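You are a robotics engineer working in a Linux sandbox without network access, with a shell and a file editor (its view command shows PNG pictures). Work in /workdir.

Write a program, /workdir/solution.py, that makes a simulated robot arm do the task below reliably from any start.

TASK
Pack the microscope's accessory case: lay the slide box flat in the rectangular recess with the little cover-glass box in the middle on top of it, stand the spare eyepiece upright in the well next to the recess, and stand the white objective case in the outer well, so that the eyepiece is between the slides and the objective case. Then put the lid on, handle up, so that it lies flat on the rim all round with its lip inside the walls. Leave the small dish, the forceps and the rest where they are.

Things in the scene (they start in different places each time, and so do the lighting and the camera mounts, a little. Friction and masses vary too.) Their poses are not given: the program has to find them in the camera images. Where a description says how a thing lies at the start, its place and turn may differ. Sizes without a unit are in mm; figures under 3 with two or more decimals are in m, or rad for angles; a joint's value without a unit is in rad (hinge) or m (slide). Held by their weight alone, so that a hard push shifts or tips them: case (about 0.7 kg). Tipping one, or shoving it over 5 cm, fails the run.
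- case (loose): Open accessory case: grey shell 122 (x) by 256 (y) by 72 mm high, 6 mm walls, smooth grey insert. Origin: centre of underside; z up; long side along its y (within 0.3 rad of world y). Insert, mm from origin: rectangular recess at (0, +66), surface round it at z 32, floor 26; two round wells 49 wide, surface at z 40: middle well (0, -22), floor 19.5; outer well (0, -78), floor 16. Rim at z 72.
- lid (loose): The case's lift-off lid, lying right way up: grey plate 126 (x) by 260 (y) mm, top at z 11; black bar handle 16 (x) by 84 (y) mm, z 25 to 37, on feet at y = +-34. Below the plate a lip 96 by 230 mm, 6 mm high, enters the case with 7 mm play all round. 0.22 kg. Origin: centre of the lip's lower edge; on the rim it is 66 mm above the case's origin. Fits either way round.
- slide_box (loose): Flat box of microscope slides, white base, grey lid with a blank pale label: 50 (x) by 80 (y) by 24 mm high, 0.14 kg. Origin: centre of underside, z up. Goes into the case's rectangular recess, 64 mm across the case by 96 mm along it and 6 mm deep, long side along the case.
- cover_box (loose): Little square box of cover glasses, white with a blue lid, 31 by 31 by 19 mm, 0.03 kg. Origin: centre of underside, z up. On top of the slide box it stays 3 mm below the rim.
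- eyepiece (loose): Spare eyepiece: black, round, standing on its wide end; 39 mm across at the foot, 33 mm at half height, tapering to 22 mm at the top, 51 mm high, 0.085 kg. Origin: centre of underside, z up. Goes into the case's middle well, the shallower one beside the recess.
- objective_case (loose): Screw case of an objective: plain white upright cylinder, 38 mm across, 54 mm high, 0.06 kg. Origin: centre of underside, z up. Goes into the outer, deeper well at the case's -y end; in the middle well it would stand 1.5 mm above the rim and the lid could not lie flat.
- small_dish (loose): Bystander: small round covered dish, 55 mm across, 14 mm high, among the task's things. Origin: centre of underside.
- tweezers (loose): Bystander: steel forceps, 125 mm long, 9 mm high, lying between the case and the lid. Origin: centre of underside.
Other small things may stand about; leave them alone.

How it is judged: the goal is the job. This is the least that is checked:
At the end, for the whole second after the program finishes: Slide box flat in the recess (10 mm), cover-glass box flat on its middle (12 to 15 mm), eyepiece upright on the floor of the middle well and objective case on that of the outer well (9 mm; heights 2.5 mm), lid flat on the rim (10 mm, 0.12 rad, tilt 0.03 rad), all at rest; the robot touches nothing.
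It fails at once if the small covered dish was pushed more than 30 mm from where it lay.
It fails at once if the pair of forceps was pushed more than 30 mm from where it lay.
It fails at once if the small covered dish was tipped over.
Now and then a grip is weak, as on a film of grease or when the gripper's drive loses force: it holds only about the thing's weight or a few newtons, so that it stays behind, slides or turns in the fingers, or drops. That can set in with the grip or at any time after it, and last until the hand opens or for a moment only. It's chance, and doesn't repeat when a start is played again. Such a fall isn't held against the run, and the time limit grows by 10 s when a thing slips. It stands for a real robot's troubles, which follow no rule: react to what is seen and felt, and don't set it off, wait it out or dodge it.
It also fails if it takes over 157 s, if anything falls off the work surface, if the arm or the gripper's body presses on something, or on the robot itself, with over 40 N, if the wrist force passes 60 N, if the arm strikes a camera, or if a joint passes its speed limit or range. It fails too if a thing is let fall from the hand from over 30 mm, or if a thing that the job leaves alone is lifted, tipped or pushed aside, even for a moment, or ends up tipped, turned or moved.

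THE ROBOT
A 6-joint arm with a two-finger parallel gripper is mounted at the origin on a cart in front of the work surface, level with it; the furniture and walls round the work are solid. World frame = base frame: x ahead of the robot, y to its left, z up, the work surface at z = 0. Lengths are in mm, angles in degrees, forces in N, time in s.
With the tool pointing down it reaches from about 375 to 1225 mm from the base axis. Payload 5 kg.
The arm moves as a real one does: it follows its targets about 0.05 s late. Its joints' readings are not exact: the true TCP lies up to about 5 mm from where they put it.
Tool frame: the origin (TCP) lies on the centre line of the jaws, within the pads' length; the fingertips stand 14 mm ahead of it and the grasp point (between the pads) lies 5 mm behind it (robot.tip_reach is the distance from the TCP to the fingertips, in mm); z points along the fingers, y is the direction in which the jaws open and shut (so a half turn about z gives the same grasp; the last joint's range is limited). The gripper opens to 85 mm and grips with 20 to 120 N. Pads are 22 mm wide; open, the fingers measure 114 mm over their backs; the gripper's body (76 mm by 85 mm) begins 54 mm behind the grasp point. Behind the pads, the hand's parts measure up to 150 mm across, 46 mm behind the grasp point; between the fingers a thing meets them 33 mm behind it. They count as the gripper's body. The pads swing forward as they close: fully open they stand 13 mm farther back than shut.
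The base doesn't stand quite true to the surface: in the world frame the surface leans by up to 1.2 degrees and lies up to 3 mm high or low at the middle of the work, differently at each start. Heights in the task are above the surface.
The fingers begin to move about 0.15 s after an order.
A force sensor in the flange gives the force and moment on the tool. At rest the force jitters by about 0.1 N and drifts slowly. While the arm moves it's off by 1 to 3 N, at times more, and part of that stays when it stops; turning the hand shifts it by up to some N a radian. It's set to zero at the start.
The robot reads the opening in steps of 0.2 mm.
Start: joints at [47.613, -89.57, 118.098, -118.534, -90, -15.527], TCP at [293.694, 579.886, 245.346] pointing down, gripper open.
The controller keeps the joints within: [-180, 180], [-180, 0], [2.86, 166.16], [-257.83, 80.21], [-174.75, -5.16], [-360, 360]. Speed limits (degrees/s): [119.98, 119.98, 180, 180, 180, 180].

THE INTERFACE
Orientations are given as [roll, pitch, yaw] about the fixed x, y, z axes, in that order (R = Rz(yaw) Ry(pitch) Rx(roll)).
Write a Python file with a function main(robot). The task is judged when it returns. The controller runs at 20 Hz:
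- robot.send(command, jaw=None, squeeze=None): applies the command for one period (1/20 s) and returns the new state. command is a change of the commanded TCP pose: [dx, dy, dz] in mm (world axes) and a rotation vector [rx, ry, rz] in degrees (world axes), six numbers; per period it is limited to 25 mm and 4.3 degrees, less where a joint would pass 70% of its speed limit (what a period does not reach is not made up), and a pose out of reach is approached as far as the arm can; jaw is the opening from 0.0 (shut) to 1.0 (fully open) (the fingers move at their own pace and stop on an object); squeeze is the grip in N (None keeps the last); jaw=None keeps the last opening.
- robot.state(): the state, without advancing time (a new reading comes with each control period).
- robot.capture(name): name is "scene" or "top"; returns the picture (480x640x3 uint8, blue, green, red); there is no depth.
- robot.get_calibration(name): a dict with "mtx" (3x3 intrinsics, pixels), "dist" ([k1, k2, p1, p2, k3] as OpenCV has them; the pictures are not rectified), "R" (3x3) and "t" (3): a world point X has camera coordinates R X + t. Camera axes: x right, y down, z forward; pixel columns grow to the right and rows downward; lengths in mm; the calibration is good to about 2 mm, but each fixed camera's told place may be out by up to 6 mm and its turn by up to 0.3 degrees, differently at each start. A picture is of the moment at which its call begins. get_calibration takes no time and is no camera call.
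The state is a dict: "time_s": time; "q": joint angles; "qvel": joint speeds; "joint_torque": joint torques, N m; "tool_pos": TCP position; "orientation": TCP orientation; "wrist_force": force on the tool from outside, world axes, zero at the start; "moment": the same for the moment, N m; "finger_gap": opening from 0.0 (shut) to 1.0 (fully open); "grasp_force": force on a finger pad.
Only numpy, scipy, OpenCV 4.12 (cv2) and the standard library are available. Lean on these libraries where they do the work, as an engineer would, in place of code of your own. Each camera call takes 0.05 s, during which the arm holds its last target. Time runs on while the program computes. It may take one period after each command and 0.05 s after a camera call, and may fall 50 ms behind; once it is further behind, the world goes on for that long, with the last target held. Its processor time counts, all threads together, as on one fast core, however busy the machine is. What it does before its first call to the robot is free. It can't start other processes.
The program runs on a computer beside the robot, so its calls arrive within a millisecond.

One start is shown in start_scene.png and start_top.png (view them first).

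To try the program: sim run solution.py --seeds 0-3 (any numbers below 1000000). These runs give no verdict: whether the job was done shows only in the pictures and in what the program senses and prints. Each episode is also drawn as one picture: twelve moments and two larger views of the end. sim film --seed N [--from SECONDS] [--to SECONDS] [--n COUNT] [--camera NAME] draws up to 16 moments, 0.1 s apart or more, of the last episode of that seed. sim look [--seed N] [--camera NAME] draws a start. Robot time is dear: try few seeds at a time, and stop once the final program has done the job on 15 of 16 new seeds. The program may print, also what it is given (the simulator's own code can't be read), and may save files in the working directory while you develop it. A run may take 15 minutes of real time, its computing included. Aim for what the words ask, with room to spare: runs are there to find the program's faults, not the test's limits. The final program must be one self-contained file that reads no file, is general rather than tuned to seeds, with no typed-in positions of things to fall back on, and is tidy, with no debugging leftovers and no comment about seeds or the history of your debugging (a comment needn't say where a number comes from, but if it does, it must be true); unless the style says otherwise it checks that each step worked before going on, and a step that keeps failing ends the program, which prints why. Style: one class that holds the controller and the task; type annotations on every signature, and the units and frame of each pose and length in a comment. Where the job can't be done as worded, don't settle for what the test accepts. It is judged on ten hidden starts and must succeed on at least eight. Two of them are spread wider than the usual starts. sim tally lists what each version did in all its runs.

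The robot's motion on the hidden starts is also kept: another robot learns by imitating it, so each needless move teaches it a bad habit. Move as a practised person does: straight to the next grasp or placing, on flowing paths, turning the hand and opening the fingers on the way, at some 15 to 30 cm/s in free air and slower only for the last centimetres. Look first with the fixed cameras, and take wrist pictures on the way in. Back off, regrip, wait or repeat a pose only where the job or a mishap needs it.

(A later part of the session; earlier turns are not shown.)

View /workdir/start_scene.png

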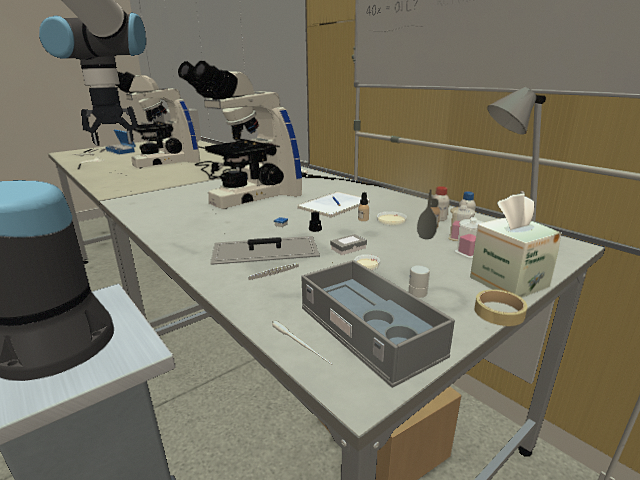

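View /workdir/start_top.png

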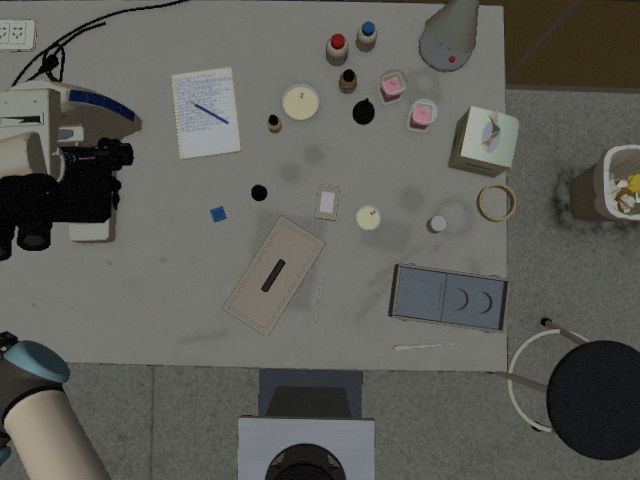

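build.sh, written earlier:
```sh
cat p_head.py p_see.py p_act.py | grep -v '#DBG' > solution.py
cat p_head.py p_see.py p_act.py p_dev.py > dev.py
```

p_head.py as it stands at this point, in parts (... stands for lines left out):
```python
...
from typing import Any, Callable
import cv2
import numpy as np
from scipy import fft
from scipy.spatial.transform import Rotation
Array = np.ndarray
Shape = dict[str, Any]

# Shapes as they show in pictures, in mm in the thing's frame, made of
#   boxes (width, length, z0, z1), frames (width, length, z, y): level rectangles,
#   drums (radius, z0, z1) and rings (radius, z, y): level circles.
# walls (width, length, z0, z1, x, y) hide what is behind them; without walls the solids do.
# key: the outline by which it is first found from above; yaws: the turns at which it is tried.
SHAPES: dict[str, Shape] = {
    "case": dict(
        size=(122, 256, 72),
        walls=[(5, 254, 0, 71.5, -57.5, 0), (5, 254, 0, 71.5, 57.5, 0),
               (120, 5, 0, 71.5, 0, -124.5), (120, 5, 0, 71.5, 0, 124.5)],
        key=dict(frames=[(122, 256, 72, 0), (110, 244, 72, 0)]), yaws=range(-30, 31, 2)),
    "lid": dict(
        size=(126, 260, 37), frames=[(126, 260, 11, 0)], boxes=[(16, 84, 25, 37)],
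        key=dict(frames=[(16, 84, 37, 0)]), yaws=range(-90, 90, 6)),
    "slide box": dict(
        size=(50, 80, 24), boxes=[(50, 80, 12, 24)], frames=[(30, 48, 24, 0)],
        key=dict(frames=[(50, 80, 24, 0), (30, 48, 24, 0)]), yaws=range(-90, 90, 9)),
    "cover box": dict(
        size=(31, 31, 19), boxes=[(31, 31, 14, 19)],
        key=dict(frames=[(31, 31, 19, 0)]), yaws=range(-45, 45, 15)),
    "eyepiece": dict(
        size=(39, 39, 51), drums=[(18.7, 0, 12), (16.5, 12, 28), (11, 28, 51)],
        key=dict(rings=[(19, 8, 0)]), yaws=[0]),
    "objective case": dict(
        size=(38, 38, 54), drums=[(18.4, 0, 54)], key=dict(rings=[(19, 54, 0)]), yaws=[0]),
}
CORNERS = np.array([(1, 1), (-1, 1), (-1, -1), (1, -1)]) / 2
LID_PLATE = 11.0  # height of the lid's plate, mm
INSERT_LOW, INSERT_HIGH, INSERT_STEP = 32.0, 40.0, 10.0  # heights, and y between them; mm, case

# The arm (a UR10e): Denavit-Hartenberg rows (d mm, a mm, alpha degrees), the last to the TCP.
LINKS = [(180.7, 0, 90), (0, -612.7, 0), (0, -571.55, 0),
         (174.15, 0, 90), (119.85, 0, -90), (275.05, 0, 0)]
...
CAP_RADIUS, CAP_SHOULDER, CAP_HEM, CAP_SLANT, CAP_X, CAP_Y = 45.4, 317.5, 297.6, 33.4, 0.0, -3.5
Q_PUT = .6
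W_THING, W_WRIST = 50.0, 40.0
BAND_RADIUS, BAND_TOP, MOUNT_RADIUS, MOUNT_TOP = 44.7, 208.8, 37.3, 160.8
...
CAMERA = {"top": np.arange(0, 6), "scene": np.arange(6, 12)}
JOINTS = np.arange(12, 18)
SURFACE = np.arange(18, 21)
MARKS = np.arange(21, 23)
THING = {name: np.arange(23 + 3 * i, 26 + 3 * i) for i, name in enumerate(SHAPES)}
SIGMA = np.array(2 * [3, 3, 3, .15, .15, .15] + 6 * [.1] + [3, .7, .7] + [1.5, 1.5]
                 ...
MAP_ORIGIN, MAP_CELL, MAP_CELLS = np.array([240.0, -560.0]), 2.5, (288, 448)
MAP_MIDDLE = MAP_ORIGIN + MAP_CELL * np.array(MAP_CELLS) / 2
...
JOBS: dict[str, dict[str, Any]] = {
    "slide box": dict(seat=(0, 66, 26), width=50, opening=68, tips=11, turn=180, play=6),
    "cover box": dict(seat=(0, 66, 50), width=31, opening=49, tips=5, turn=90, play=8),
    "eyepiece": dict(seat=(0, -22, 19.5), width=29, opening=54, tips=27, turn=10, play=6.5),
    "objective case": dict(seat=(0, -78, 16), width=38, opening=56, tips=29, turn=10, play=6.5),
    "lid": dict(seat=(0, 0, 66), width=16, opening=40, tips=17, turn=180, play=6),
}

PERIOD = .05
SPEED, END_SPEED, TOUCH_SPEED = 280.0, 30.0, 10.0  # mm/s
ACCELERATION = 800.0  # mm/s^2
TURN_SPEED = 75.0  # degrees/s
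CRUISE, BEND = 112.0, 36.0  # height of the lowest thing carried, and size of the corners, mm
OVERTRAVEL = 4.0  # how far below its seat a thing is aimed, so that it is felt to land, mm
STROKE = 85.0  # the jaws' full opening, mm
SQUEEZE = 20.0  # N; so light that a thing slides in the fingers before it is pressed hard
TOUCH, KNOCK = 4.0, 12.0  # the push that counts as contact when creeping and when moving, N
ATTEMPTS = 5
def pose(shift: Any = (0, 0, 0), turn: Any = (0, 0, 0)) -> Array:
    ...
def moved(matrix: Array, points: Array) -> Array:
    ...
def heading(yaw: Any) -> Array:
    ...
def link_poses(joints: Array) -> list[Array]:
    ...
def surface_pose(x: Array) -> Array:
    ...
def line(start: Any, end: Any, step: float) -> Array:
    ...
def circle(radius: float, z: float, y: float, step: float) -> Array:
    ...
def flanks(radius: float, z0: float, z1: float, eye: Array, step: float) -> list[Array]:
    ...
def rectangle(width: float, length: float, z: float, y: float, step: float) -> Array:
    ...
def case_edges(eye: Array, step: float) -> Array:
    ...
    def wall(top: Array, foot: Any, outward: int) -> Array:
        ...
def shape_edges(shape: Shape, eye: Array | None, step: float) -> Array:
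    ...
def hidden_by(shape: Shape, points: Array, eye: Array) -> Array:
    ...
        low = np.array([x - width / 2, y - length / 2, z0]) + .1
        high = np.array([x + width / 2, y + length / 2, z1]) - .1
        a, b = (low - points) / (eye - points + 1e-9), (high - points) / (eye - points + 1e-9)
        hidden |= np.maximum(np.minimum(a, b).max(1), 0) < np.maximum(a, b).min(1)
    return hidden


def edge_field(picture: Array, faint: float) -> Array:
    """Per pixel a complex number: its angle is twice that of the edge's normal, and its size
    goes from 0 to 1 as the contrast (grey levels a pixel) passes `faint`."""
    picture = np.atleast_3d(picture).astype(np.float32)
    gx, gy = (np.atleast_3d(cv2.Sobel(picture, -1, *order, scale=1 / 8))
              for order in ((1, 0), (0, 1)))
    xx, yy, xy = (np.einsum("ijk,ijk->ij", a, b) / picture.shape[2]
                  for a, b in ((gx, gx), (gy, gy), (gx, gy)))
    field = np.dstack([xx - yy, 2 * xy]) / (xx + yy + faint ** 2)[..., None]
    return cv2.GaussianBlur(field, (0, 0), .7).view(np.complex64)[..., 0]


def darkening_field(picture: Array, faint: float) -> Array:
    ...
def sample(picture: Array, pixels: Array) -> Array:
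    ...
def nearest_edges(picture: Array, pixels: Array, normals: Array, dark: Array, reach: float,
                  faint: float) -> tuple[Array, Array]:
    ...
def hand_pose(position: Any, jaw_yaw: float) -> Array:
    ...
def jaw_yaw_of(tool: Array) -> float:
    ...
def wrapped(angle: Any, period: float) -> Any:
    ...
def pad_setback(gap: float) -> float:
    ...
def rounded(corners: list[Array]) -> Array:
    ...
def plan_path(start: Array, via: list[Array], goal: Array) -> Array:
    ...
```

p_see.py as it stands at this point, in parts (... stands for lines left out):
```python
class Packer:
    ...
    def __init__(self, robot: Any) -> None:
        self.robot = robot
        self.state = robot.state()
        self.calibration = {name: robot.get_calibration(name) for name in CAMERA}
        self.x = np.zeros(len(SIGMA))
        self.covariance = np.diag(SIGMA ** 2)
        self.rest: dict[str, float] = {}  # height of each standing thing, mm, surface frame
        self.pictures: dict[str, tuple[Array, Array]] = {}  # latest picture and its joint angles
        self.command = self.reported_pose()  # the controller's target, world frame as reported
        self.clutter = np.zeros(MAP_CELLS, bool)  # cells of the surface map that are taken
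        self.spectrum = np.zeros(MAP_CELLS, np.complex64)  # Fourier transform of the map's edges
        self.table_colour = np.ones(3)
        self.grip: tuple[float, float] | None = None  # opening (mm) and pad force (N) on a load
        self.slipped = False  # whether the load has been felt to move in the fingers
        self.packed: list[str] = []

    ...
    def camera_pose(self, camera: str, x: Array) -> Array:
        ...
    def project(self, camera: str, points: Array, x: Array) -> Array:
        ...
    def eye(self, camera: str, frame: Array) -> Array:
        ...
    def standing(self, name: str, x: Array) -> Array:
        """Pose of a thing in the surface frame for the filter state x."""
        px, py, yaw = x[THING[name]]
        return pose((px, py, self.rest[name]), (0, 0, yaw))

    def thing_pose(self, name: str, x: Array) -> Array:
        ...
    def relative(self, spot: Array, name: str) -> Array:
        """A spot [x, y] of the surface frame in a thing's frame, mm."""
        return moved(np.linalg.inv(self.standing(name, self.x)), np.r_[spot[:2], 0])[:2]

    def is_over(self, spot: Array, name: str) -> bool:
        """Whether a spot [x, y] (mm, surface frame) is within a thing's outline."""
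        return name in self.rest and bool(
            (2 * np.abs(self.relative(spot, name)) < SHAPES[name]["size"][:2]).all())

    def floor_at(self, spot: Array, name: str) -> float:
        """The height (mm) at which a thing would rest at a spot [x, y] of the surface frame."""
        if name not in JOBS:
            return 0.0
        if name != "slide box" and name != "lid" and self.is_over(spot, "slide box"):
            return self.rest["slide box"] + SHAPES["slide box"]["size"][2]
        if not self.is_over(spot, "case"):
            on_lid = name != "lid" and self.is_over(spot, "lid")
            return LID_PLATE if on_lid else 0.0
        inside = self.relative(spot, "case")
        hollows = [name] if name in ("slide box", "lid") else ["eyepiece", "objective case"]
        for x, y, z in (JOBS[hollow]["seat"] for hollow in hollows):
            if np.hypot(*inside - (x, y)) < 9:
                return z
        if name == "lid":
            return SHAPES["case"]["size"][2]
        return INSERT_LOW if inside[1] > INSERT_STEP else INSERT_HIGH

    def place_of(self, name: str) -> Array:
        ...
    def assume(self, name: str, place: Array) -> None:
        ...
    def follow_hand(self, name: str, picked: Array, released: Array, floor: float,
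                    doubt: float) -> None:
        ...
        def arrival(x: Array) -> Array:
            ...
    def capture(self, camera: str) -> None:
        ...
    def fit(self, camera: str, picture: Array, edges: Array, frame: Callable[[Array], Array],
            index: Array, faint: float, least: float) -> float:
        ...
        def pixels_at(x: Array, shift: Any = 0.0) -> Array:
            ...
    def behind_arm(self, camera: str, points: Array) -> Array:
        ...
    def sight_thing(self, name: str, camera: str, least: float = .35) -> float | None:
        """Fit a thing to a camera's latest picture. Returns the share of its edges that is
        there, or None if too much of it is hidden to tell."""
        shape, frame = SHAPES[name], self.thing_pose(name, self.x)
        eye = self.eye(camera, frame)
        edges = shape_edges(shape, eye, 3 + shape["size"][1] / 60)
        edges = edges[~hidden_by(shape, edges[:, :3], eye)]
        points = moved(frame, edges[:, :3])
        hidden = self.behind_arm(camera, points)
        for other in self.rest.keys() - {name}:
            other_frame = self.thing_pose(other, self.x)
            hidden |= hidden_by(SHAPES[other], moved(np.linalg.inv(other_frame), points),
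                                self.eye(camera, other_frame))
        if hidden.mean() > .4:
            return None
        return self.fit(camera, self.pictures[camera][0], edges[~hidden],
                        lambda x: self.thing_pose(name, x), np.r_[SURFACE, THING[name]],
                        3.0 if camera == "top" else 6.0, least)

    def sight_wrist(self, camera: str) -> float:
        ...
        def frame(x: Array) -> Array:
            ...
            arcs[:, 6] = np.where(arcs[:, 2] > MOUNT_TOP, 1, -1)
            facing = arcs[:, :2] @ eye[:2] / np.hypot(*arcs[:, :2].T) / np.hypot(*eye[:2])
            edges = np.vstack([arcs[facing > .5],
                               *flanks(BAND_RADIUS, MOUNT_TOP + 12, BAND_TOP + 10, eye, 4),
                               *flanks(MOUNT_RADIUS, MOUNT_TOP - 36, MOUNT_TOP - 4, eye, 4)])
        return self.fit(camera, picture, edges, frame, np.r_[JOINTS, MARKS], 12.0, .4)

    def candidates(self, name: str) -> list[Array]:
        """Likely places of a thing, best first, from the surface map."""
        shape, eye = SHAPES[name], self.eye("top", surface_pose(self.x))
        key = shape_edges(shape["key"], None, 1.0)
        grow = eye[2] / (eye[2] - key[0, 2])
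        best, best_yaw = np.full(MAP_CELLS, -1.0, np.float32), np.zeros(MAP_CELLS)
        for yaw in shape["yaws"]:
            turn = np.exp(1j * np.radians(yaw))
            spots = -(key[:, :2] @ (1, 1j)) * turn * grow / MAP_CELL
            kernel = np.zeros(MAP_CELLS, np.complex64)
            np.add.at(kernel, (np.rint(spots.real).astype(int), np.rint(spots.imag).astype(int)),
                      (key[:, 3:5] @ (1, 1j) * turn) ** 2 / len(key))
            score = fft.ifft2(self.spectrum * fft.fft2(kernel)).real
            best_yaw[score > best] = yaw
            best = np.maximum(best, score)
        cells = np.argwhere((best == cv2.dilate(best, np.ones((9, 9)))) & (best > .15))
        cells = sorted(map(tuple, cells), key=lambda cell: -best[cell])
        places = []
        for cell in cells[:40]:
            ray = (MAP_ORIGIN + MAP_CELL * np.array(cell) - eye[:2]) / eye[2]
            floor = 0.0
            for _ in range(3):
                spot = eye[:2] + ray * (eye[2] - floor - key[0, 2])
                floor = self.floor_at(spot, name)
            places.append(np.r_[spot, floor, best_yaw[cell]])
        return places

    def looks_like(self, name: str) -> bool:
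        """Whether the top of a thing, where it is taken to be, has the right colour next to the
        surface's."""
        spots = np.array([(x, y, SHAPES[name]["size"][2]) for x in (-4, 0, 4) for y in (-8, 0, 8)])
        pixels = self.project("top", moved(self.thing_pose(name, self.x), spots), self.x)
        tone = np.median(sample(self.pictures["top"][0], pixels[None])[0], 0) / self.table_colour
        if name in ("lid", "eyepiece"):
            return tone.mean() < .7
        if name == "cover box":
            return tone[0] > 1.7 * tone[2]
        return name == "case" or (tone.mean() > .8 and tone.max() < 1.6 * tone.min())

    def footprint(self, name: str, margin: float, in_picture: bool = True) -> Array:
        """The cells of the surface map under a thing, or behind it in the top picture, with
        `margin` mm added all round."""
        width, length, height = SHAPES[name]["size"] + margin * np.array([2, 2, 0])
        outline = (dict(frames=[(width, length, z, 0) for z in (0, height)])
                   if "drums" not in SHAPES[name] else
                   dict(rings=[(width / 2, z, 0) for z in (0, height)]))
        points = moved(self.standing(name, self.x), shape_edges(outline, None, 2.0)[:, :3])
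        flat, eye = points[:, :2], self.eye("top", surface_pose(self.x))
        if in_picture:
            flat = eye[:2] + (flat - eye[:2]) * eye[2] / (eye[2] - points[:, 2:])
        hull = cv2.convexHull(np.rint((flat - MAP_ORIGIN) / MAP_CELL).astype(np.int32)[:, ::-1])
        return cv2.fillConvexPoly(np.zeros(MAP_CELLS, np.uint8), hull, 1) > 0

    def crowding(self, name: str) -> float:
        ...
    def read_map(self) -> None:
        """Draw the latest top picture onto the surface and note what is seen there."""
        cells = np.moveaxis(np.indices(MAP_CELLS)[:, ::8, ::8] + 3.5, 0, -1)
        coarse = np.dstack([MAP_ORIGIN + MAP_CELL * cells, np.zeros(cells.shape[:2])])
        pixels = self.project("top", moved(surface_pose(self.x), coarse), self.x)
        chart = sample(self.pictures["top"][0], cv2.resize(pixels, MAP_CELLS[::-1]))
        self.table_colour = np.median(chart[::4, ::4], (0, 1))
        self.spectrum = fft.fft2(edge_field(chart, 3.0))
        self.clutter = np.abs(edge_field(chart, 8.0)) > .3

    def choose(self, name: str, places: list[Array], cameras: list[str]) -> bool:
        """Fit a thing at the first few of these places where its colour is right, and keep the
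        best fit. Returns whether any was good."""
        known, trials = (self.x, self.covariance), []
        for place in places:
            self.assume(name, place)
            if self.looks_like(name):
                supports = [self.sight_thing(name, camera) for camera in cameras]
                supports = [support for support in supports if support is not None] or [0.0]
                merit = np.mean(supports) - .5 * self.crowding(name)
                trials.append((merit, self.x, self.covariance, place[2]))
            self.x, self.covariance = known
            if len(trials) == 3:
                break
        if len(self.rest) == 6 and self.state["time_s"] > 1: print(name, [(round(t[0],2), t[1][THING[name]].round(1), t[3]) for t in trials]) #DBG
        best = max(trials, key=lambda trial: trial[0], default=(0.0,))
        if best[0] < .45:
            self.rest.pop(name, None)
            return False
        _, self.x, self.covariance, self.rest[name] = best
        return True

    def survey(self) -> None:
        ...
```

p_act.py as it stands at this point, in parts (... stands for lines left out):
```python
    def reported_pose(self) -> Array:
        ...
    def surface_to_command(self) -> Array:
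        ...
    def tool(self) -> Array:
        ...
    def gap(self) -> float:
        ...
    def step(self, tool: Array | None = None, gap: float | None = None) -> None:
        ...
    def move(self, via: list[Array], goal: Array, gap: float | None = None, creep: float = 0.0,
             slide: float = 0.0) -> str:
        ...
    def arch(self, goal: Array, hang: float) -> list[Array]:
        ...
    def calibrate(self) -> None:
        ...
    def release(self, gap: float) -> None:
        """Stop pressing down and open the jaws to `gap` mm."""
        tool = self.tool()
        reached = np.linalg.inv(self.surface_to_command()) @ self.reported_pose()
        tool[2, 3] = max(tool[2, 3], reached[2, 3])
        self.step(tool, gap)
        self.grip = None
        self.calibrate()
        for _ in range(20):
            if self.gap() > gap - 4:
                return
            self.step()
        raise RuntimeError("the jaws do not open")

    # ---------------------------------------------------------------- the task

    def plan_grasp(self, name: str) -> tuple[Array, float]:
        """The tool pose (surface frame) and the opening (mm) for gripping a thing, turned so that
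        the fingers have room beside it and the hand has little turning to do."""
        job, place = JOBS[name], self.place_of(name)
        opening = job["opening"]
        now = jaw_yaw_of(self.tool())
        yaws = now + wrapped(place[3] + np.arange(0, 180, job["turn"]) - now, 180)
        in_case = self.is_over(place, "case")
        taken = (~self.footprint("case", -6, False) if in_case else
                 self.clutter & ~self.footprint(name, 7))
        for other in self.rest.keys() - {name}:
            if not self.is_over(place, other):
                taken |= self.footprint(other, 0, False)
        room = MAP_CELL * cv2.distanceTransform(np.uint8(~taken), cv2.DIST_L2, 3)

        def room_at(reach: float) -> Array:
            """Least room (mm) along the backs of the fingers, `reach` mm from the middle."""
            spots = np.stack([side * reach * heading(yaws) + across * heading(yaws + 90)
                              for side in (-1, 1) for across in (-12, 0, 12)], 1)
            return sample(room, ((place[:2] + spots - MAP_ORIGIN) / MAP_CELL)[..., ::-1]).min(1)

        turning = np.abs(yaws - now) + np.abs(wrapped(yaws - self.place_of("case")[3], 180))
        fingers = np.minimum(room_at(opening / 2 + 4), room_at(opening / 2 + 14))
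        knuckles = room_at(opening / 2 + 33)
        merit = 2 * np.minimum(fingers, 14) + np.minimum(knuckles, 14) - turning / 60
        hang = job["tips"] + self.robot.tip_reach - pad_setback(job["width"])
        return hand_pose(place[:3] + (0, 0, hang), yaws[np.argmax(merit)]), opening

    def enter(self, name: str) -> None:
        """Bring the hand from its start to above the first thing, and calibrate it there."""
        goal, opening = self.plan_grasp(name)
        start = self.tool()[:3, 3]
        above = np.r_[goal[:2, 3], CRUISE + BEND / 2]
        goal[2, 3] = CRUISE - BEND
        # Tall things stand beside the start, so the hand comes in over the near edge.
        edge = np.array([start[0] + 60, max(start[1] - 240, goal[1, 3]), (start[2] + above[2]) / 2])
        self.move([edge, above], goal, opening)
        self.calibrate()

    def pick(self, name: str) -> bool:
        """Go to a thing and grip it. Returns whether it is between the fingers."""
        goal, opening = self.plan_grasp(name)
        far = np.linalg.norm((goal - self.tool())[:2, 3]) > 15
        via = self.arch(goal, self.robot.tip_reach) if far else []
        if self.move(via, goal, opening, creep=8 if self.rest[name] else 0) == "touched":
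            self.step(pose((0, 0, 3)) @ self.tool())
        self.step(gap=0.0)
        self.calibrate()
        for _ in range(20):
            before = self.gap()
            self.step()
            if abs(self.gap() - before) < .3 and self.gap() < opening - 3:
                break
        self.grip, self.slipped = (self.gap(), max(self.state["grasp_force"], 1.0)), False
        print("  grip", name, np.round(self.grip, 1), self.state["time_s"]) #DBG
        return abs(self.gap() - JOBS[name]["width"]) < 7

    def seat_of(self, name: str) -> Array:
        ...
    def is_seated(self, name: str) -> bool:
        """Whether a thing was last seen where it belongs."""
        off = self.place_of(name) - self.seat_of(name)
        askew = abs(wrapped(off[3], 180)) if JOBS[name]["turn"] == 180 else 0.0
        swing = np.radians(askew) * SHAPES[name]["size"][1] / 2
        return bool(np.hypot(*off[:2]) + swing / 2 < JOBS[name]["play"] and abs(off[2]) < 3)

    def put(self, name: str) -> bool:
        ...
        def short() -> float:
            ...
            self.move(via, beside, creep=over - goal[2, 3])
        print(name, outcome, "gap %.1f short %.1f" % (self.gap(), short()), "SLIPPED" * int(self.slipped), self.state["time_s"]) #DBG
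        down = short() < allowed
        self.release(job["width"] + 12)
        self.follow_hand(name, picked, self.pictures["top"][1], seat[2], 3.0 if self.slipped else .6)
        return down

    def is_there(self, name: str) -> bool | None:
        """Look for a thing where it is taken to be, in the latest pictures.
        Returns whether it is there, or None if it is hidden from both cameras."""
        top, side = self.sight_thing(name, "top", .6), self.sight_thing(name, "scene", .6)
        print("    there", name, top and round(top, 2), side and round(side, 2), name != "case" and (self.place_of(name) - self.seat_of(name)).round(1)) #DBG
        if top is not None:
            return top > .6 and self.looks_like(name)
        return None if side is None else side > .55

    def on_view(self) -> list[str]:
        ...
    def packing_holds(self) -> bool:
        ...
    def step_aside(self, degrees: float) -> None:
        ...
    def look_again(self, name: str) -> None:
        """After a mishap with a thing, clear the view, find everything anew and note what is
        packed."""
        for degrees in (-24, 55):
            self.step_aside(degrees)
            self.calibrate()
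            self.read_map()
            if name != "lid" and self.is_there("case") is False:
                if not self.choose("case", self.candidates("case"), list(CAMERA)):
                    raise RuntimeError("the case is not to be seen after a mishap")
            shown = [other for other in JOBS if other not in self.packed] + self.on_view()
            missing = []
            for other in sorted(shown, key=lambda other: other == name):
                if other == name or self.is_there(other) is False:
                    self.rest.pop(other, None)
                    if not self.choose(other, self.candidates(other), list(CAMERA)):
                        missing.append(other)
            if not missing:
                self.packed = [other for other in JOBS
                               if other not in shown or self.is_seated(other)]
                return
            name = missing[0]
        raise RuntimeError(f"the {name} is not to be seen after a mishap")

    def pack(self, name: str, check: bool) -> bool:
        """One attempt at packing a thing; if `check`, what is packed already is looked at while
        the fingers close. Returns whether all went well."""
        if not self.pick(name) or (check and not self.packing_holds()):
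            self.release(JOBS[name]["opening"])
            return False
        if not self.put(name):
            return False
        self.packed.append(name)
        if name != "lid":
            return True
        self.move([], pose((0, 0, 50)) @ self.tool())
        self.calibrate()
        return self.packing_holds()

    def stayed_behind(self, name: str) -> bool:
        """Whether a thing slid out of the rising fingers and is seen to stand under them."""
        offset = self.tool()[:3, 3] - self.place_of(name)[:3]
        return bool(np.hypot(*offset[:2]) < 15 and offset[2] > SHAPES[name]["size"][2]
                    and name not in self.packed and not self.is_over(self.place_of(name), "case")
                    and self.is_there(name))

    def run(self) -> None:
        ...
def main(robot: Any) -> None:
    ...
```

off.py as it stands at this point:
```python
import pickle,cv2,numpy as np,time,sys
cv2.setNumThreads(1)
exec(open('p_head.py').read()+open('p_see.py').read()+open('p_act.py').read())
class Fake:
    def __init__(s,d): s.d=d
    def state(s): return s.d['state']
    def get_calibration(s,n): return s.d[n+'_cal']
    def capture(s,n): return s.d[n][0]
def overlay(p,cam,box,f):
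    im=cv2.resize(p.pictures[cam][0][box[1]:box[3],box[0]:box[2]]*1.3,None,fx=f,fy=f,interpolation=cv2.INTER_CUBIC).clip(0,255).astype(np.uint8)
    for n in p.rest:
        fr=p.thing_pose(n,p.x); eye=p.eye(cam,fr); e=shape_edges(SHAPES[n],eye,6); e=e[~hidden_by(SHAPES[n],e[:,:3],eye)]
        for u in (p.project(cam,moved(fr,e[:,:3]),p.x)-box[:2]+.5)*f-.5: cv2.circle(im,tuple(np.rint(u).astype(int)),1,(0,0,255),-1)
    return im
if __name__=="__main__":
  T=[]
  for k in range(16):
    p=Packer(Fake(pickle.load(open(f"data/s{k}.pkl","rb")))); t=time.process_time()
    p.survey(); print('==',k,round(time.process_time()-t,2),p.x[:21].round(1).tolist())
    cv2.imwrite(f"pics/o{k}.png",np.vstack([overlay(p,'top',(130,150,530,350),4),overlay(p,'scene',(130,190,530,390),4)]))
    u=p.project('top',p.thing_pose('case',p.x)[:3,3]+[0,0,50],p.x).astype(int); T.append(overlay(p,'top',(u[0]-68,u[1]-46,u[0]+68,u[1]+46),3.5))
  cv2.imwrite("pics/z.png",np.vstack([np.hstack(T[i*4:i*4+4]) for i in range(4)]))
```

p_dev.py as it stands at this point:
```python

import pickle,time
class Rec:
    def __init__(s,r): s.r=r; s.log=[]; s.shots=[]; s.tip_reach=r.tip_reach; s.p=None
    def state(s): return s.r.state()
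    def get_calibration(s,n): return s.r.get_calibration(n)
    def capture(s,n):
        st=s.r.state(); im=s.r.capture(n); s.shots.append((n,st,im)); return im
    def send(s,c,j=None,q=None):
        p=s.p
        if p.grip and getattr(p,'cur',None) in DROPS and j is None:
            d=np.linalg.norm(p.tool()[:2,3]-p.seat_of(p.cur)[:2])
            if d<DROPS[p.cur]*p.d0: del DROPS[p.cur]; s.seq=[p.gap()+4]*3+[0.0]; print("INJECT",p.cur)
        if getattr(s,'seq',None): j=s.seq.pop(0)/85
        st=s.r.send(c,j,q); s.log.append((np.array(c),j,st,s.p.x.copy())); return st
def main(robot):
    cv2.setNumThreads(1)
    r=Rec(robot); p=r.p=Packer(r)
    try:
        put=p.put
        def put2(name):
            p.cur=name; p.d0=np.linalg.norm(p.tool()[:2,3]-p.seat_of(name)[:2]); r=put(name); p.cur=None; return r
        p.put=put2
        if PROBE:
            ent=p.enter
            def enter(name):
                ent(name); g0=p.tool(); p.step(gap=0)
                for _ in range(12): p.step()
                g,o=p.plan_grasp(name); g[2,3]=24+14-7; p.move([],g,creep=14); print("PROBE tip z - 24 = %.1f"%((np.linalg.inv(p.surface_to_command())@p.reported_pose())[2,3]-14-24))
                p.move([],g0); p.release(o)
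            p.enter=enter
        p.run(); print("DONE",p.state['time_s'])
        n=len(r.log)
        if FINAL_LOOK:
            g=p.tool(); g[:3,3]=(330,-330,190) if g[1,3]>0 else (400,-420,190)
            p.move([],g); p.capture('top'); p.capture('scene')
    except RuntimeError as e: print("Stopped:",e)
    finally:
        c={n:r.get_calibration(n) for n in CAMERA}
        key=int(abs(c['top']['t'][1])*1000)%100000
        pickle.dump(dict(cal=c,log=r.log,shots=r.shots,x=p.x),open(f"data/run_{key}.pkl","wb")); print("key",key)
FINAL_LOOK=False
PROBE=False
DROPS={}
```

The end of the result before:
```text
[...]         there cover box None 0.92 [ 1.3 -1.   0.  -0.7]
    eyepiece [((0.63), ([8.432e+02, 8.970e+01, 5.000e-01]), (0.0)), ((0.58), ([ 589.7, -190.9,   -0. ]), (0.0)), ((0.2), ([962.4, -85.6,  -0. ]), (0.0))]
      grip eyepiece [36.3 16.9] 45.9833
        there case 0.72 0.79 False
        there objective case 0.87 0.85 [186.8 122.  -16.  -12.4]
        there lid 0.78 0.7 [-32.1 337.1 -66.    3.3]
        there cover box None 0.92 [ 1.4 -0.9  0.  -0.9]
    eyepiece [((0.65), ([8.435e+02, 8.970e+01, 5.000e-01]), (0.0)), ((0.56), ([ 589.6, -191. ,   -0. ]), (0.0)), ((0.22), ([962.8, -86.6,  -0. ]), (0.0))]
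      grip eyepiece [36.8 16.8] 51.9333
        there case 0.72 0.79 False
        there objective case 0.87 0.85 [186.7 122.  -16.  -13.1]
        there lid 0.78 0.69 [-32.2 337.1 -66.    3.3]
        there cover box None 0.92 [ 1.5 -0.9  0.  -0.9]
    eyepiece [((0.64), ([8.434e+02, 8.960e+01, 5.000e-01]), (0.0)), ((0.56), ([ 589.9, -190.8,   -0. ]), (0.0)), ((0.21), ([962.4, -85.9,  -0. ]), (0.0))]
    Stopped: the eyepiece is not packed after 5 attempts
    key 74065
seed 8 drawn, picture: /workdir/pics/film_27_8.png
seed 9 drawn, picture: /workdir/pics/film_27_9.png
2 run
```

```bash
cd /workdir; sim film --seed 8 --from 17.9 --to 19.4 --n 8; sim film --seed 9 --from 34.2 --to 35.8 --n 8
```

View /workdir/pics/film_27_8.png

View /workdir/pics/film_27_9.png

```text
picture: /workdir/pics/part_0_8.png
picture: /workdir/pics/part_1_9.png
```

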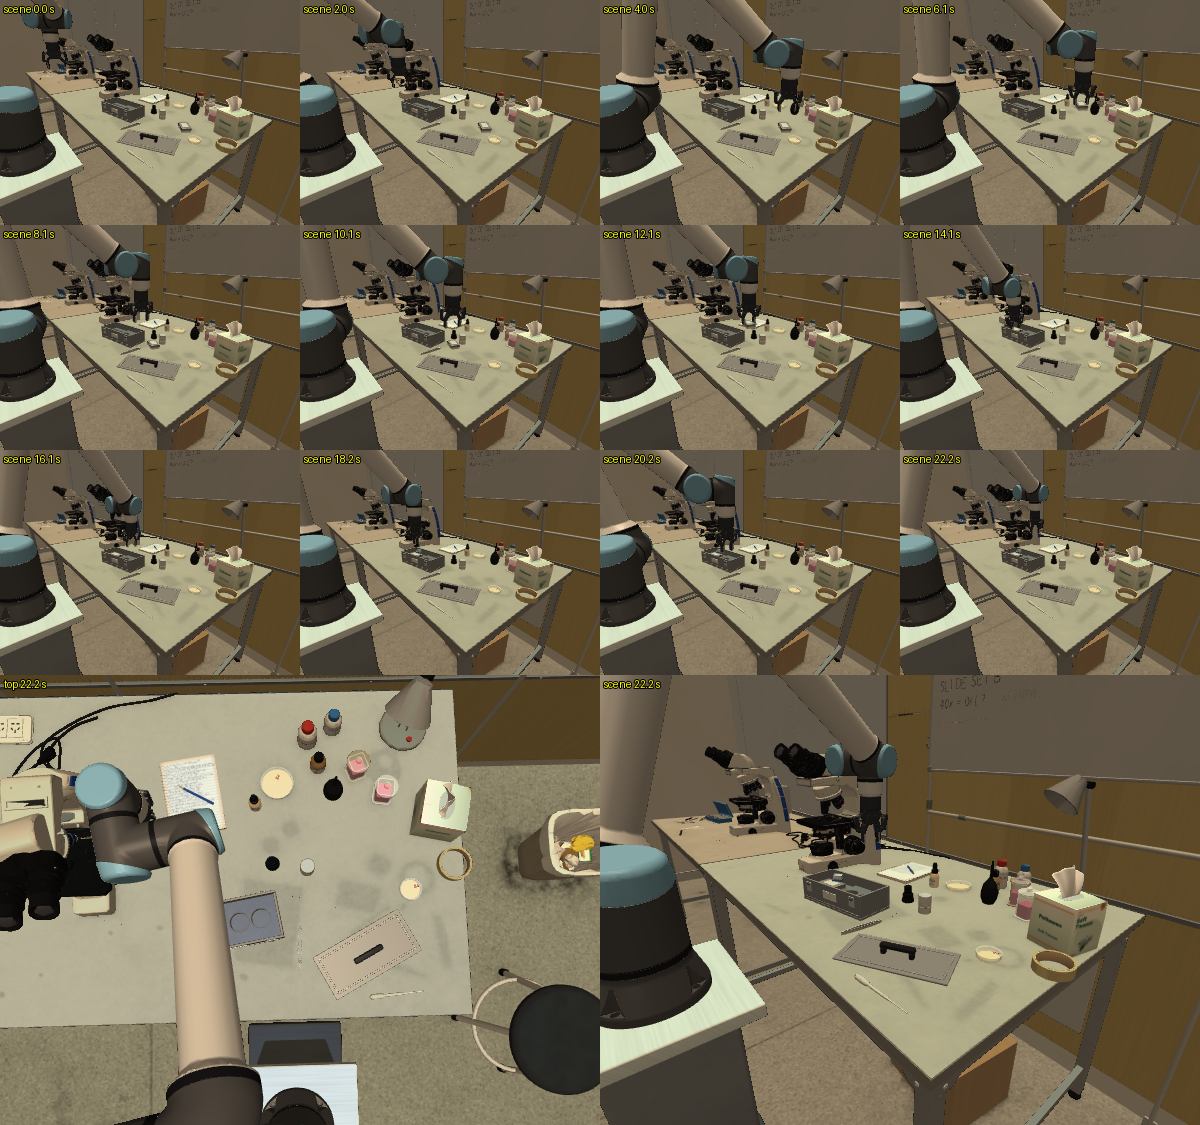

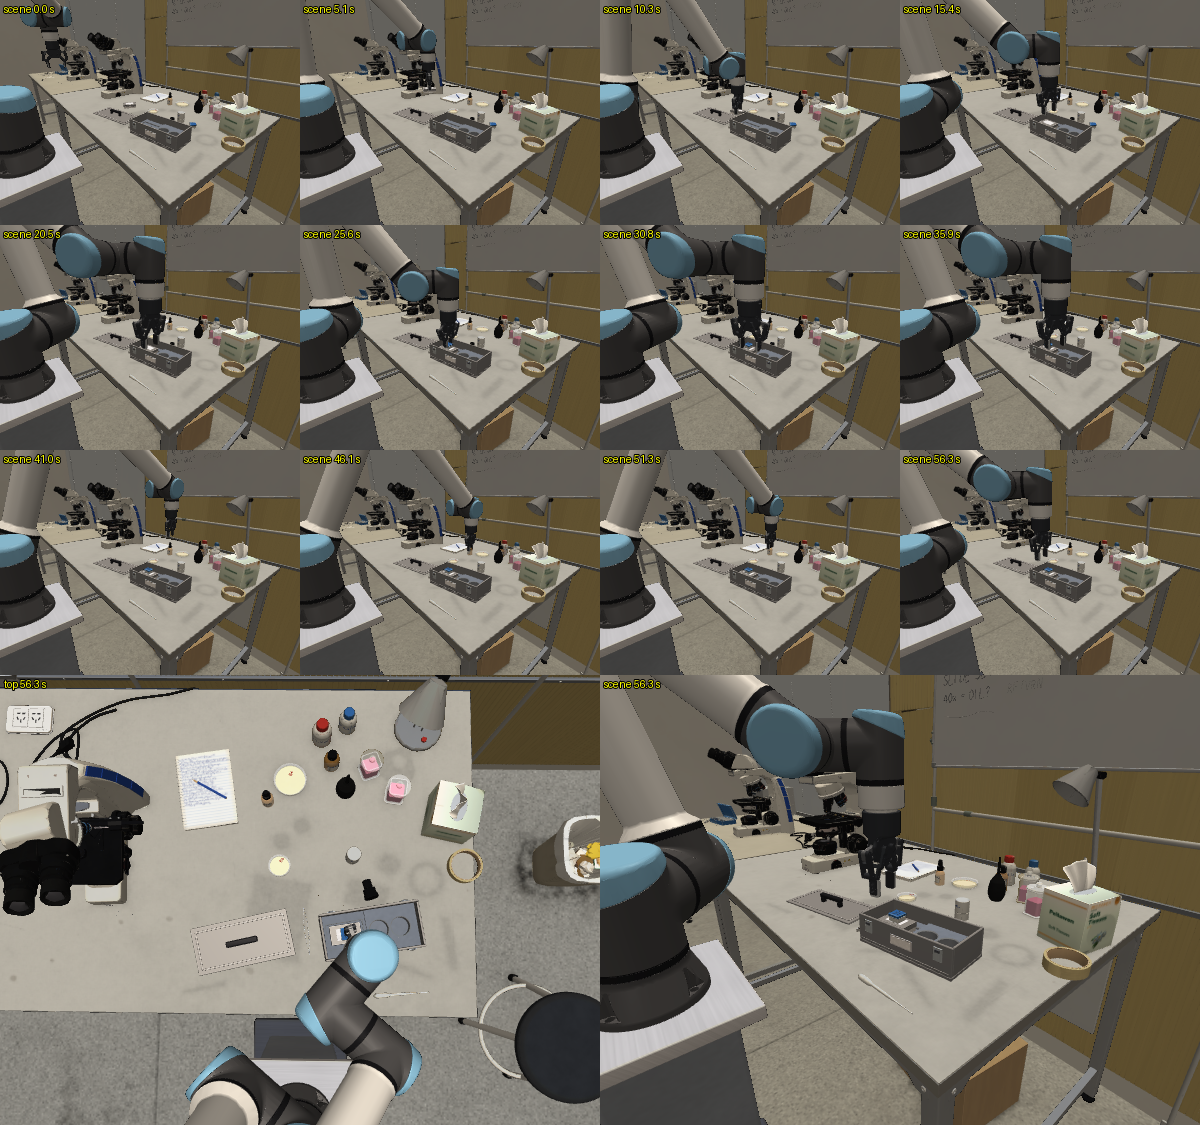

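```bash
cd /workdir; python3 - <<'E'
s=open('p_head.py').read()
s=s.replace('''yaws=range(-45, 45, 15)),''','''yaws=range(-45, 45, 15),
        tumbles=[(90, 15.5), (180, 9.5)], hold=9.5),''')
s=s.replace('''key=dict(rings=[(19, 8, 0)]), yaws=[0]),''','''key=dict(rings=[(19, 8, 0)]), yaws=[0], tumbles=[(99.5, 15)], hold=32),''')
s=s.replace('''key=dict(rings=[(19, 54, 0)]), yaws=[0]),''','''key=dict(rings=[(19, 54, 0)]), yaws=[0],
        tumbles=[(90, 19)], hold=30),''')
s=s.replace('''the turns at which it is tried.
''','''the turns at which it is tried.
# tumbles (tilt in degrees, height of its middle): how else it can lie after a fall;
# hold: the point on its axis by which it is gripped then.
''')
s=s.replace("TURN_SPEED = 75.0","TURN_SPEED = 70.0")
s=s.replace('''def line(''','''def tumble_pose(name: str, tumble: int) -> Array:
    """Pose (mm) of a thing that has tipped towards +y this many times, in the level frame on the
    floor under its middle."""
    middle = SHAPES[name]["size"][2] / 2
    tilt, height = [(0, middle), *SHAPES[name].get("tumbles", [])][tumble]
    return pose((0, 0, height), (-tilt, 0, 0)) @ pose((0, 0, -middle))


def line(''')
s=s.replace('''def edge_field(''','''def visible_edges(name: str, tumble: int, eye: Array, step: float) -> Array:
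    """Samples of those edges of a thing that show from `eye` (mm, all in the thing's frame)."""
    shape = SHAPES[name]
    if tumble and "boxes" in shape:
        shape = dict(boxes=[(*shape["size"][:2], 0, shape["size"][2])])
    edges = shape_edges(shape, eye, step)
    return edges[~hidden_by(shape, edges[:, :3], eye)]


def edge_field(''')
open('p_head.py','w').write(s)

s=open('p_see.py').read()
s=s.replace("(0, 0, yaw))\n\n    def thing_pose","(0, 0, yaw)) @ tumble_pose(name, self.tumble[name])\n\n    def thing_pose")
s=s.replace('''        self.pictures: dict''','''        self.tumble = dict.fromkeys(SHAPES, 0)  # how many times each thing has tipped over
        self.pictures: dict''')
s=s.replace('''        self.table_colour = np.ones(3)
''','''        self.table_colour = np.ones(3)
        self.first_map: Array | None = None  # the surface map at the start
        self.changed = np.ones(MAP_CELLS, bool)  # cells that look different since then
''')
s=s.replace('''        return moved(np.linalg.inv(self.standing(name, self.x)), np.r_[spot[:2], 0])[:2]''','''        x, y, yaw = self.x[THING[name]]
        return heading(yaw + np.array([0, 90])) @ (spot[:2] - (x, y))''')
s=s.replace('''        shape, frame = SHAPES[name], self.thing_pose(name, self.x)
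        eye = self.eye(camera, frame)
        edges = shape_edges(shape, eye, 3 + shape["size"][1] / 60)
        edges = edges[~hidden_by(shape, edges[:, :3], eye)]
''','''        frame, step = self.thing_pose(name, self.x), 3 + SHAPES[name]["size"][1] / 60
        edges = visible_edges(name, self.tumble[name], self.eye(camera, frame), step)
''')
s=s.replace('''    def floor_at(self, spot: Array, name: str) -> float:''','''    def floor_at(self, spot: Array, name: str, tumble: int) -> float:''').replace("if np.hypot(*inside - (x, y)) < 9:","if np.hypot(*inside - (x, y)) < 9 and not tumble:").replace("self.floor_at(spot, name)","self.floor_at(spot, name, tumble)")
s=s.replace('''    def candidates(self, name: str) -> list[Array]:
        """Likely places of a thing, best first, from the surface map."""''','''    def candidates(self, name: str, tumble: int) -> list[Array]:
        """Likely places of a thing that lies this way, best first, from the surface map."""''')
s=s.replace('''        key = shape_edges(shape["key"], None, 1.0)
        grow = eye[2] / (eye[2] - key[0, 2])
''','''        key, yaws = shape_edges(shape["key"], None, 1.0), shape["yaws"]
        if tumble:
            lying = tumble_pose(name, tumble)
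            key, yaws = visible_edges(name, tumble, eye[2] * lying[2, :3], 1.0), range(0, 360, 12)
            key[:, :3], key[:, 3:6] = moved(lying, key[:, :3]), key[:, 3:6] @ lying[:3, :3].T
        height = key[:, 2].mean()
        grow = eye[2] / (eye[2] - height)
''').replace('for yaw in shape["yaws"]:','for yaw in yaws:').replace("floor - key[0, 2]","floor - height").replace("cells[:40]","cells[:60]")
s=s.replace('''        cells = sorted(map(tuple, cells), key=lambda cell: -best[cell])
''','''        cells = sorted((cell for cell in map(tuple, cells) if allowed[cell]),
                       key=lambda cell: -best[cell])
''').replace("tumble: int) -> list[Array]:","tumble: int, allowed: Array) -> list[Array]:").replace("best first, from the surface map.","best first, among the allowed cells of the\n        surface map.")
a=s.index("    def looks_like"); b=s.index("    def footprint")
s=s[:a]+'''    def looks_like(self, name: str) -> bool:
        """Whether the top of a thing, where it is taken to be, has the right colour next to the
        surface's."""
        height = SHAPES[name]["size"][2] / (2 if self.tumble[name] else 1)
        spots = np.array([(x, y, height) for x in (-4, 0, 4) for y in (-8, 0, 8)])
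        pixels = self.project("top", moved(self.thing_pose(name, self.x), spots), self.x)
        tone = np.median(sample(self.pictures["top"][0], pixels[None])[0], 0) / self.table_colour
        blue = tone[0] > 1.7 * tone[2] and tone[0] > .5
        if name in ("lid", "eyepiece"):
            return tone.mean() < .7 and not blue
        if name == "cover box" and not self.tumble[name]:
            return blue
        return name == "case" or (tone.mean() > .8 and tone.max() < 1.6 * tone.min())

'''+s[b:]
s=s.replace('''        self.table_colour = np.median''','''        if self.first_map is None:
            self.first_map = chart
        self.changed = cv2.blur(np.abs(chart - self.first_map).max(2), (5, 5)) > 12
        self.table_colour = np.median''').replace("self.changed = np.ones","self.changed = np.zeros")
a=s.index("    def choose")
s=s[:a]+'''    def find(self, name: str, allowed: Array, fallen: bool) -> bool:
        """Search the allowed cells of the surface map for a thing; if it may have `fallen`, in
        every way it can lie and with both cameras. Returns whether it was found."""
        known, trials = (self.x, self.covariance), []
        for tumble in range(1 + fallen * len(SHAPES[name].get("tumbles", []))):
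            self.tumble[name], enough = tumble, len(trials) + 3
            for place in self.candidates(name, tumble, allowed):
                self.assume(name, place)
                if self.looks_like(name) and (support := self.sight_thing(name, "top")):
                    side = self.sight_thing(name, "scene", .5) if fallen else None
                    support = support if side is None else (2 * support + side) / 3
                    merit = support - .5 * self.crowding(name) - .05 * tumble
                    trials.append((merit, self.x, self.covariance, place[2], tumble))
                self.x, self.covariance = known
                if len(trials) == enough:
                    break
        if fallen: print(name, [(round(t[0],2), t[1][THING[name]].round(), *t[3:]) for t in trials]) #DBG
        best = max(trials, key=lambda trial: trial[0], default=(0.0,))
        if best[0] < .45:
            self.rest.pop(name, None)
            return False
        _, self.x, self.covariance, self.rest[name], self.tumble[name] = best
        return True

    def find_again(self, name: str) -> bool:
        """Search for a thing that has moved: where the picture differs from the start and where
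        it last stood, so that no look-alike in the background is taken for it."""
        allowed = self.changed | (name in self.rest and self.footprint(name, 0))
        for other in self.rest.keys() - {name, "case", "lid", "slide box"}:
            allowed &= ~self.footprint(other, 0)
        return self.find(name, allowed, True)

    def survey(self) -> None:
        """Find all the things."""
        for camera in CAMERA:
            self.capture(camera)
        self.read_map()
        for name in SHAPES:
            if not self.find(name, np.ones(MAP_CELLS, bool), False):
                raise RuntimeError(f"the {name} is not to be seen")
        for name in SHAPES:
            self.sight_thing(name, "scene", .5)
        self.sight_wrist("scene")
'''
open('p_see.py','w').write(s)

s=open('p_act.py').read()
a=s.index("    def plan_grasp"); b=s.index("        def room_at")
s=s[:a]+'''    def room(self, name: str, in_case: bool) -> Array:
        """For each cell of the surface map the distance (mm) to anything but this thing."""
        taken = (~self.footprint("case", -6, False) if in_case else
                 self.clutter & ~self.footprint(name, 7))
        for other in self.rest.keys() - {name}:
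            if not (self.rest[other] < self.rest[name] and self.is_over(self.place_of(name), other)):
                taken |= self.footprint(other, 0, False)
        return MAP_CELL * cv2.distanceTransform(np.uint8(~taken), cv2.DIST_L2, 3)

    def plan_grasp(self, name: str) -> Array:
        """The tool pose (surface frame) for gripping a standing thing, turned so that the fingers
        have room beside it and the hand has little turning to do."""
        job, place = JOBS[name], self.place_of(name)
        opening = job["opening"]
        now = jaw_yaw_of(self.tool())
        yaws = now + wrapped(place[3] + np.arange(0, 180, job["turn"]) - now, 180)
        room = self.room(name, self.is_over(place, "case"))

'''+s[b:]
s=s.replace("yaws[np.argmax(merit)]), opening","yaws[np.argmax(merit)])").replace('''        goal, opening = self.plan_grasp(name)
        start''','''        goal = self.plan_grasp(name)
        start''').replace("self.move([edge, above], goal, opening)",'self.move([edge, above], goal, JOBS[name]["opening"])')
a=s.index("    def pick("); b=s.index("        self.step(gap=0.0)")
s=s[:a]+'''    def pick(self, name: str, goal: Array) -> bool:
        """Go to a tool pose (surface frame) and grip a thing there.
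        Returns whether it is between the fingers; if not, they are opened again."""
        opening = JOBS[name]["opening"]
        far = np.linalg.norm((goal - self.tool())[:2, 3]) > 15 or self.tumble[name]
        via = self.arch(goal, self.robot.tip_reach) if far else []
        creep = 5.0 if self.tumble[name] or self.rest[name] else 0.0
        if self.is_over(goal[:2, 3], "case"):  # a finger may come down on the rim
            creep = max(SHAPES["case"]["size"][2] + self.robot.tip_reach - goal[2, 3], 10)
        if self.move(via, goal, opening, creep) == "touched":
            self.step(pose((0, 0, 3)) @ self.tool())
'''+s[b:]
s=s.replace('''        return abs(self.gap() - JOBS[name]["width"]) < 7
''','''        if abs(self.gap() - JOBS[name]["width"]) < 7:
            return True
        self.release(opening)
        return False
''')
s=s.replace('''        return bool(np.hypot(*off[:2]) + swing / 2 < JOBS[name]["play"] and abs(off[2]) < 3)''','''        return bool(np.hypot(*off[:2]) + swing / 2 < JOBS[name]["play"] and abs(off[2]) < 3
                    and not self.tumble[name])''')
s=s.replace('''    def is_there(''','''    def clear_spot(self, name: str) -> Array:
        """A spot [x, y] (mm, surface frame) well within reach, with bare surface round it and no
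        tall thing to its left or right, where the hand can lean to either side."""
        tall = np.zeros(MAP_CELLS, bool)
        for other in self.rest.keys() - {name}:
            tall |= self.footprint(other, -25 * (other == "lid"), False)
        lean_room = np.ones((round(130 / MAP_CELL), round(260 / MAP_CELL)), np.uint8)
        spots = MAP_ORIGIN + MAP_CELL * np.moveaxis(np.indices(MAP_CELLS), 0, -1)
        merit = (np.minimum(self.room(name, False), 55) - 40 * cv2.dilate(np.uint8(tall), lean_room)
                 - np.linalg.norm(spots - MAP_MIDDLE, axis=2) / 12)
        return spots[np.unravel_index(np.argmax(merit), MAP_CELLS)]

    def turn_up(self, name: str) -> None:
        """Bring a fallen thing to a clear spot and give it a quarter turn towards upright, with
        the hand leaning one way as it grips and the other way as it lets go."""
        tumble, yaw = self.tumble[name], self.place_of(name)[3]
        spot = pose((*self.clear_spot(name), 0), (0, 0, yaw - wrapped(yaw, 180)))
        laid, turned = (spot @ tumble_pose(name, count) for count in (tumble, tumble - 1))
        reach = self.robot.tip_reach - pad_setback(JOBS[name]["width"])
        for start, end, lean in ((self.standing(name, self.x), laid, 0), (laid, turned, 45)):
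            now, across = jaw_yaw_of(self.tool()), start[:3, 0]
            jaw_yaw = now + wrapped(np.degrees(np.arctan2(across[1], across[0])) - now, 180)
            point = moved(start, np.array([0, 0, SHAPES[name]["hold"]]))
            tool = (pose(point, -lean * across) @ hand_pose((0, 0, 0), jaw_yaw)
                    @ pose((0, 0, 4 - reach + 2 * (lean == 0))))
            if not self.pick(name, tool):
                return
            goal = pose((0, 0, -OVERTRAVEL)) @ end @ np.linalg.inv(start) @ tool
            outcome = self.move(self.arch(goal, 10), goal, creep=OVERTRAVEL + 12)
            print("  turn_up", lean, outcome, round(self.tool()[2, 3] - goal[2, 3] - 4, 1), self.gap(), spot[:2, 3]) #DBG
            self.release(JOBS[name]["opening"])
            if outcome == "lost":
                return

    def is_there(''')
s=s.replace('''if not self.choose("case", self.candidates("case"), list(CAMERA)):''','''if not self.find_again("case"):''')
s=s.replace('''                    self.rest.pop(other, None)
                    if not self.choose(other, self.candidates(other), list(CAMERA)):''','''                    if not self.find_again(other):''')
s=s.replace('''        if not self.pick(name) or (check and not self.packing_holds()):
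''','''        if self.tumble[name]:
            self.turn_up(name)
            return False
        if not self.pick(name, self.plan_grasp(name)):
            return False
        if check and not self.packing_holds():
''')
s=s.replace('''                    and name not in self.packed and not''','''                    and not self.tumble[name] and name not in self.packed and not''')
s=s.replace('''        self.step(tool, gap)
        self.grip = None''','''        self.step(tool, gap)
        self.grip = None''')
open('p_act.py','w').write(s)
s=open('off.py').read()
s=s.replace("e=shape_edges(SHAPES[n],eye,6); e=e[~hidden_by(SHAPES[n],e[:,:3],eye)]","e=visible_edges(n,p.tumble[n],eye,6)")
open('off.py','w').write(s)
s=open('p_dev.py').read()
s=s.replace("s.seq=[p.gap()+4]*3+[0.0]","s.seq=[p.gap()+3]*5+[0.0]")
open('p_dev.py','w').write(s)
E
sh build.sh; OMP_NUM_THREADS=1 python3 off.py | cut -c1-60 | tail -3; (cat dev.py; echo "DROPS={'eyepiece':.8,'objective case':.8}") > drop.py;  sim run drop.py --seeds 9 | sed 's/np.float64//g;s/array//g'
```

```text
== 13 0.31 [0.2, 2.4, -0.9, -0.1, 0.1, -0.0, 1.3, 0.5, 1.9, 
== 14 0.31 [0.9, -1.3, 0.5, 0.1, 0.1, 0.1, 2.1, 0.8, 2.5, -0
== 15 0.32 [1.9, -0.1, 0.1, -0.0, 0.1, 0.0, -0.1, -2.2, 1.6,
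seed 9: ran (44.71 s, 1.01 s of it while the program computed)
  peaks (forces smoothed over 0.04 s; joint_speed as a share of its limit): {'wrist_N': 44.13, 'joint_speed': 0.49}
  printed:
      grip slide box [49.3 22.2] 4.3833
    slide box touched gap 49.3 short 1.5  7.1833
      grip cover box [30.4 21.2] 9.9833
        there slide box 0.86 0.89 [ 2.   0.8  0.  -0.1]
    cover box touched gap 30.4 short -0.4  12.3833
      grip eyepiece [28.5 19.5] 15.0333
        there cover box None 0.91 [ 0.5  0.2  0.  -0.1]
    INJECT eyepiece
    eyepiece LOST 16.4333 [ 523. -195.  153.]
        there case 0.67 None False
        there objective case 0.88 0.84 [187.  122.2 -16.  -10.1]
        there lid 0.77 0.64 [-32.3 337.2 -66.    3.5]
        there cover box 0.97 None [ 0.3  0.6  0.  -0.3]
    eyepiece [(0.73, ([843.,  89.,   0.]), (0.0), 0), (0.45, ([ 574., -163.,   -0.]), (0.0), 0), (0.25, ([961., -86.,  -0.]), (0.0), 0), (0.58, ([ 577., -163.,  261.]), (0.0), 1), (0.31, ([850.,  90., 274.]), (0.0), 1), (0.35, ([ 847., -253.,  166.]), (0.0), 1)]
      grip eyepiece [37.4 16.8] 22.0167
        there case 0.7 0.79 False
        there objective case 0.87 0.85 [186.9 122.3 -16.  -10.5]
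        there lid 0.77 0.69 [-32.4 337.3 -66.    3.4]
        there cover box None 0.91 [ 0.4  0.7  0.  -0.3]
    eyepiece [(0.7, ([843.,  89.,   0.]), (0.0), 0), (0.54, ([ 577., -153.,   -0.]), (0.0), 0), (0.3, ([963., -86.,  -0.]), (0.0), 0), (0.48, ([ 579., -152.,  252.]), (0.0), 1), (0.44, ([838.,  88., 283.]), (0.0), 1), (0.18, ([ 267., -478.,  277.]), (0.0), 1)]
      grip eyepiece [36.6 16.8] 28.1
        there case 0.71 0.79 False
        there objective case 0.88 0.84 [186.7 122.2 -16.  -11.3]
        there lid 0.78 0.68 [-32.5 337.3 -66.    3.4]
        there cover box None 0.91 [ 0.5  0.8  0.  -0.4]
    eyepiece [(0.54, ([ 577., -153.,   -0.]), (0.0), 0), (0.7, ([843.,  89.,   0.]), (0.0), 0), (0.15, ([961., -87.,  -0.]), (0.0), 0), (0.51, ([ 578., -152.,  253.]), (0.0), 1), (0.43, ([838.,  88., 282.]), (0.0), 1), (0.12, ([ 243., -481.,  276.]), (0.0), 1)]
      grip eyepiece [36.6 16.8] 34.1917
        there case 0.71 0.8 False
        there objective case 0.87 0.84 [186.7 122.2 -16.  -12. ]
        there lid 0.77 0.68 [-32.6 337.3 -66.    3.4]
        there cover box None 0.91 [ 0.5  0.9  0.  -0.4]
    eyepiece [(0.56, ([ 577., -153.,   -0.]), (0.0), 0), (0.69, ([843.,  89.,   0.]), (0.0), 0), (0.29, ([963., -86.,  -0.]), (0.0), 0), (0.53, ([ 579., -152.,  252.]), (0.0), 1), (0.45, ([837.,  87., 284.]), (0.0), 1), (0.14, ([ 266., -488.,  279.]), (0.0), 1)]
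      grip eyepiece [36.3 16.8] 40.275
        there case 0.71 0.79 False
        there objective case 0.87 0.84 [186.6 122.2 -16.  -12.6]
        there lid 0.77 0.68 [-32.6 337.3 -66.    3.4]
        there cover box None 0.91 [ 0.6  0.9  0.  -0.5]
    eyepiece [(0.54, ([ 577., -153.,   -0.]), (0.0), 0), (0.69, ([843.,  89.,   0.]), (0.0), 0), (0.27, ([963., -86.,  -0.]), (0.0), 0), (0.54, ([ 578., -152.,  253.]), (0.0), 1), (0.44, ([838.,  87., 284.]), (0.0), 1), (0.15, ([ 266., -489.,  279.]), (0.0), 1)]
    Stopped: the eyepiece is not packed after 5 attempts
    key 74065
seed 9 drawn, picture: /workdir/pics/film_28_9.png
1 run
```

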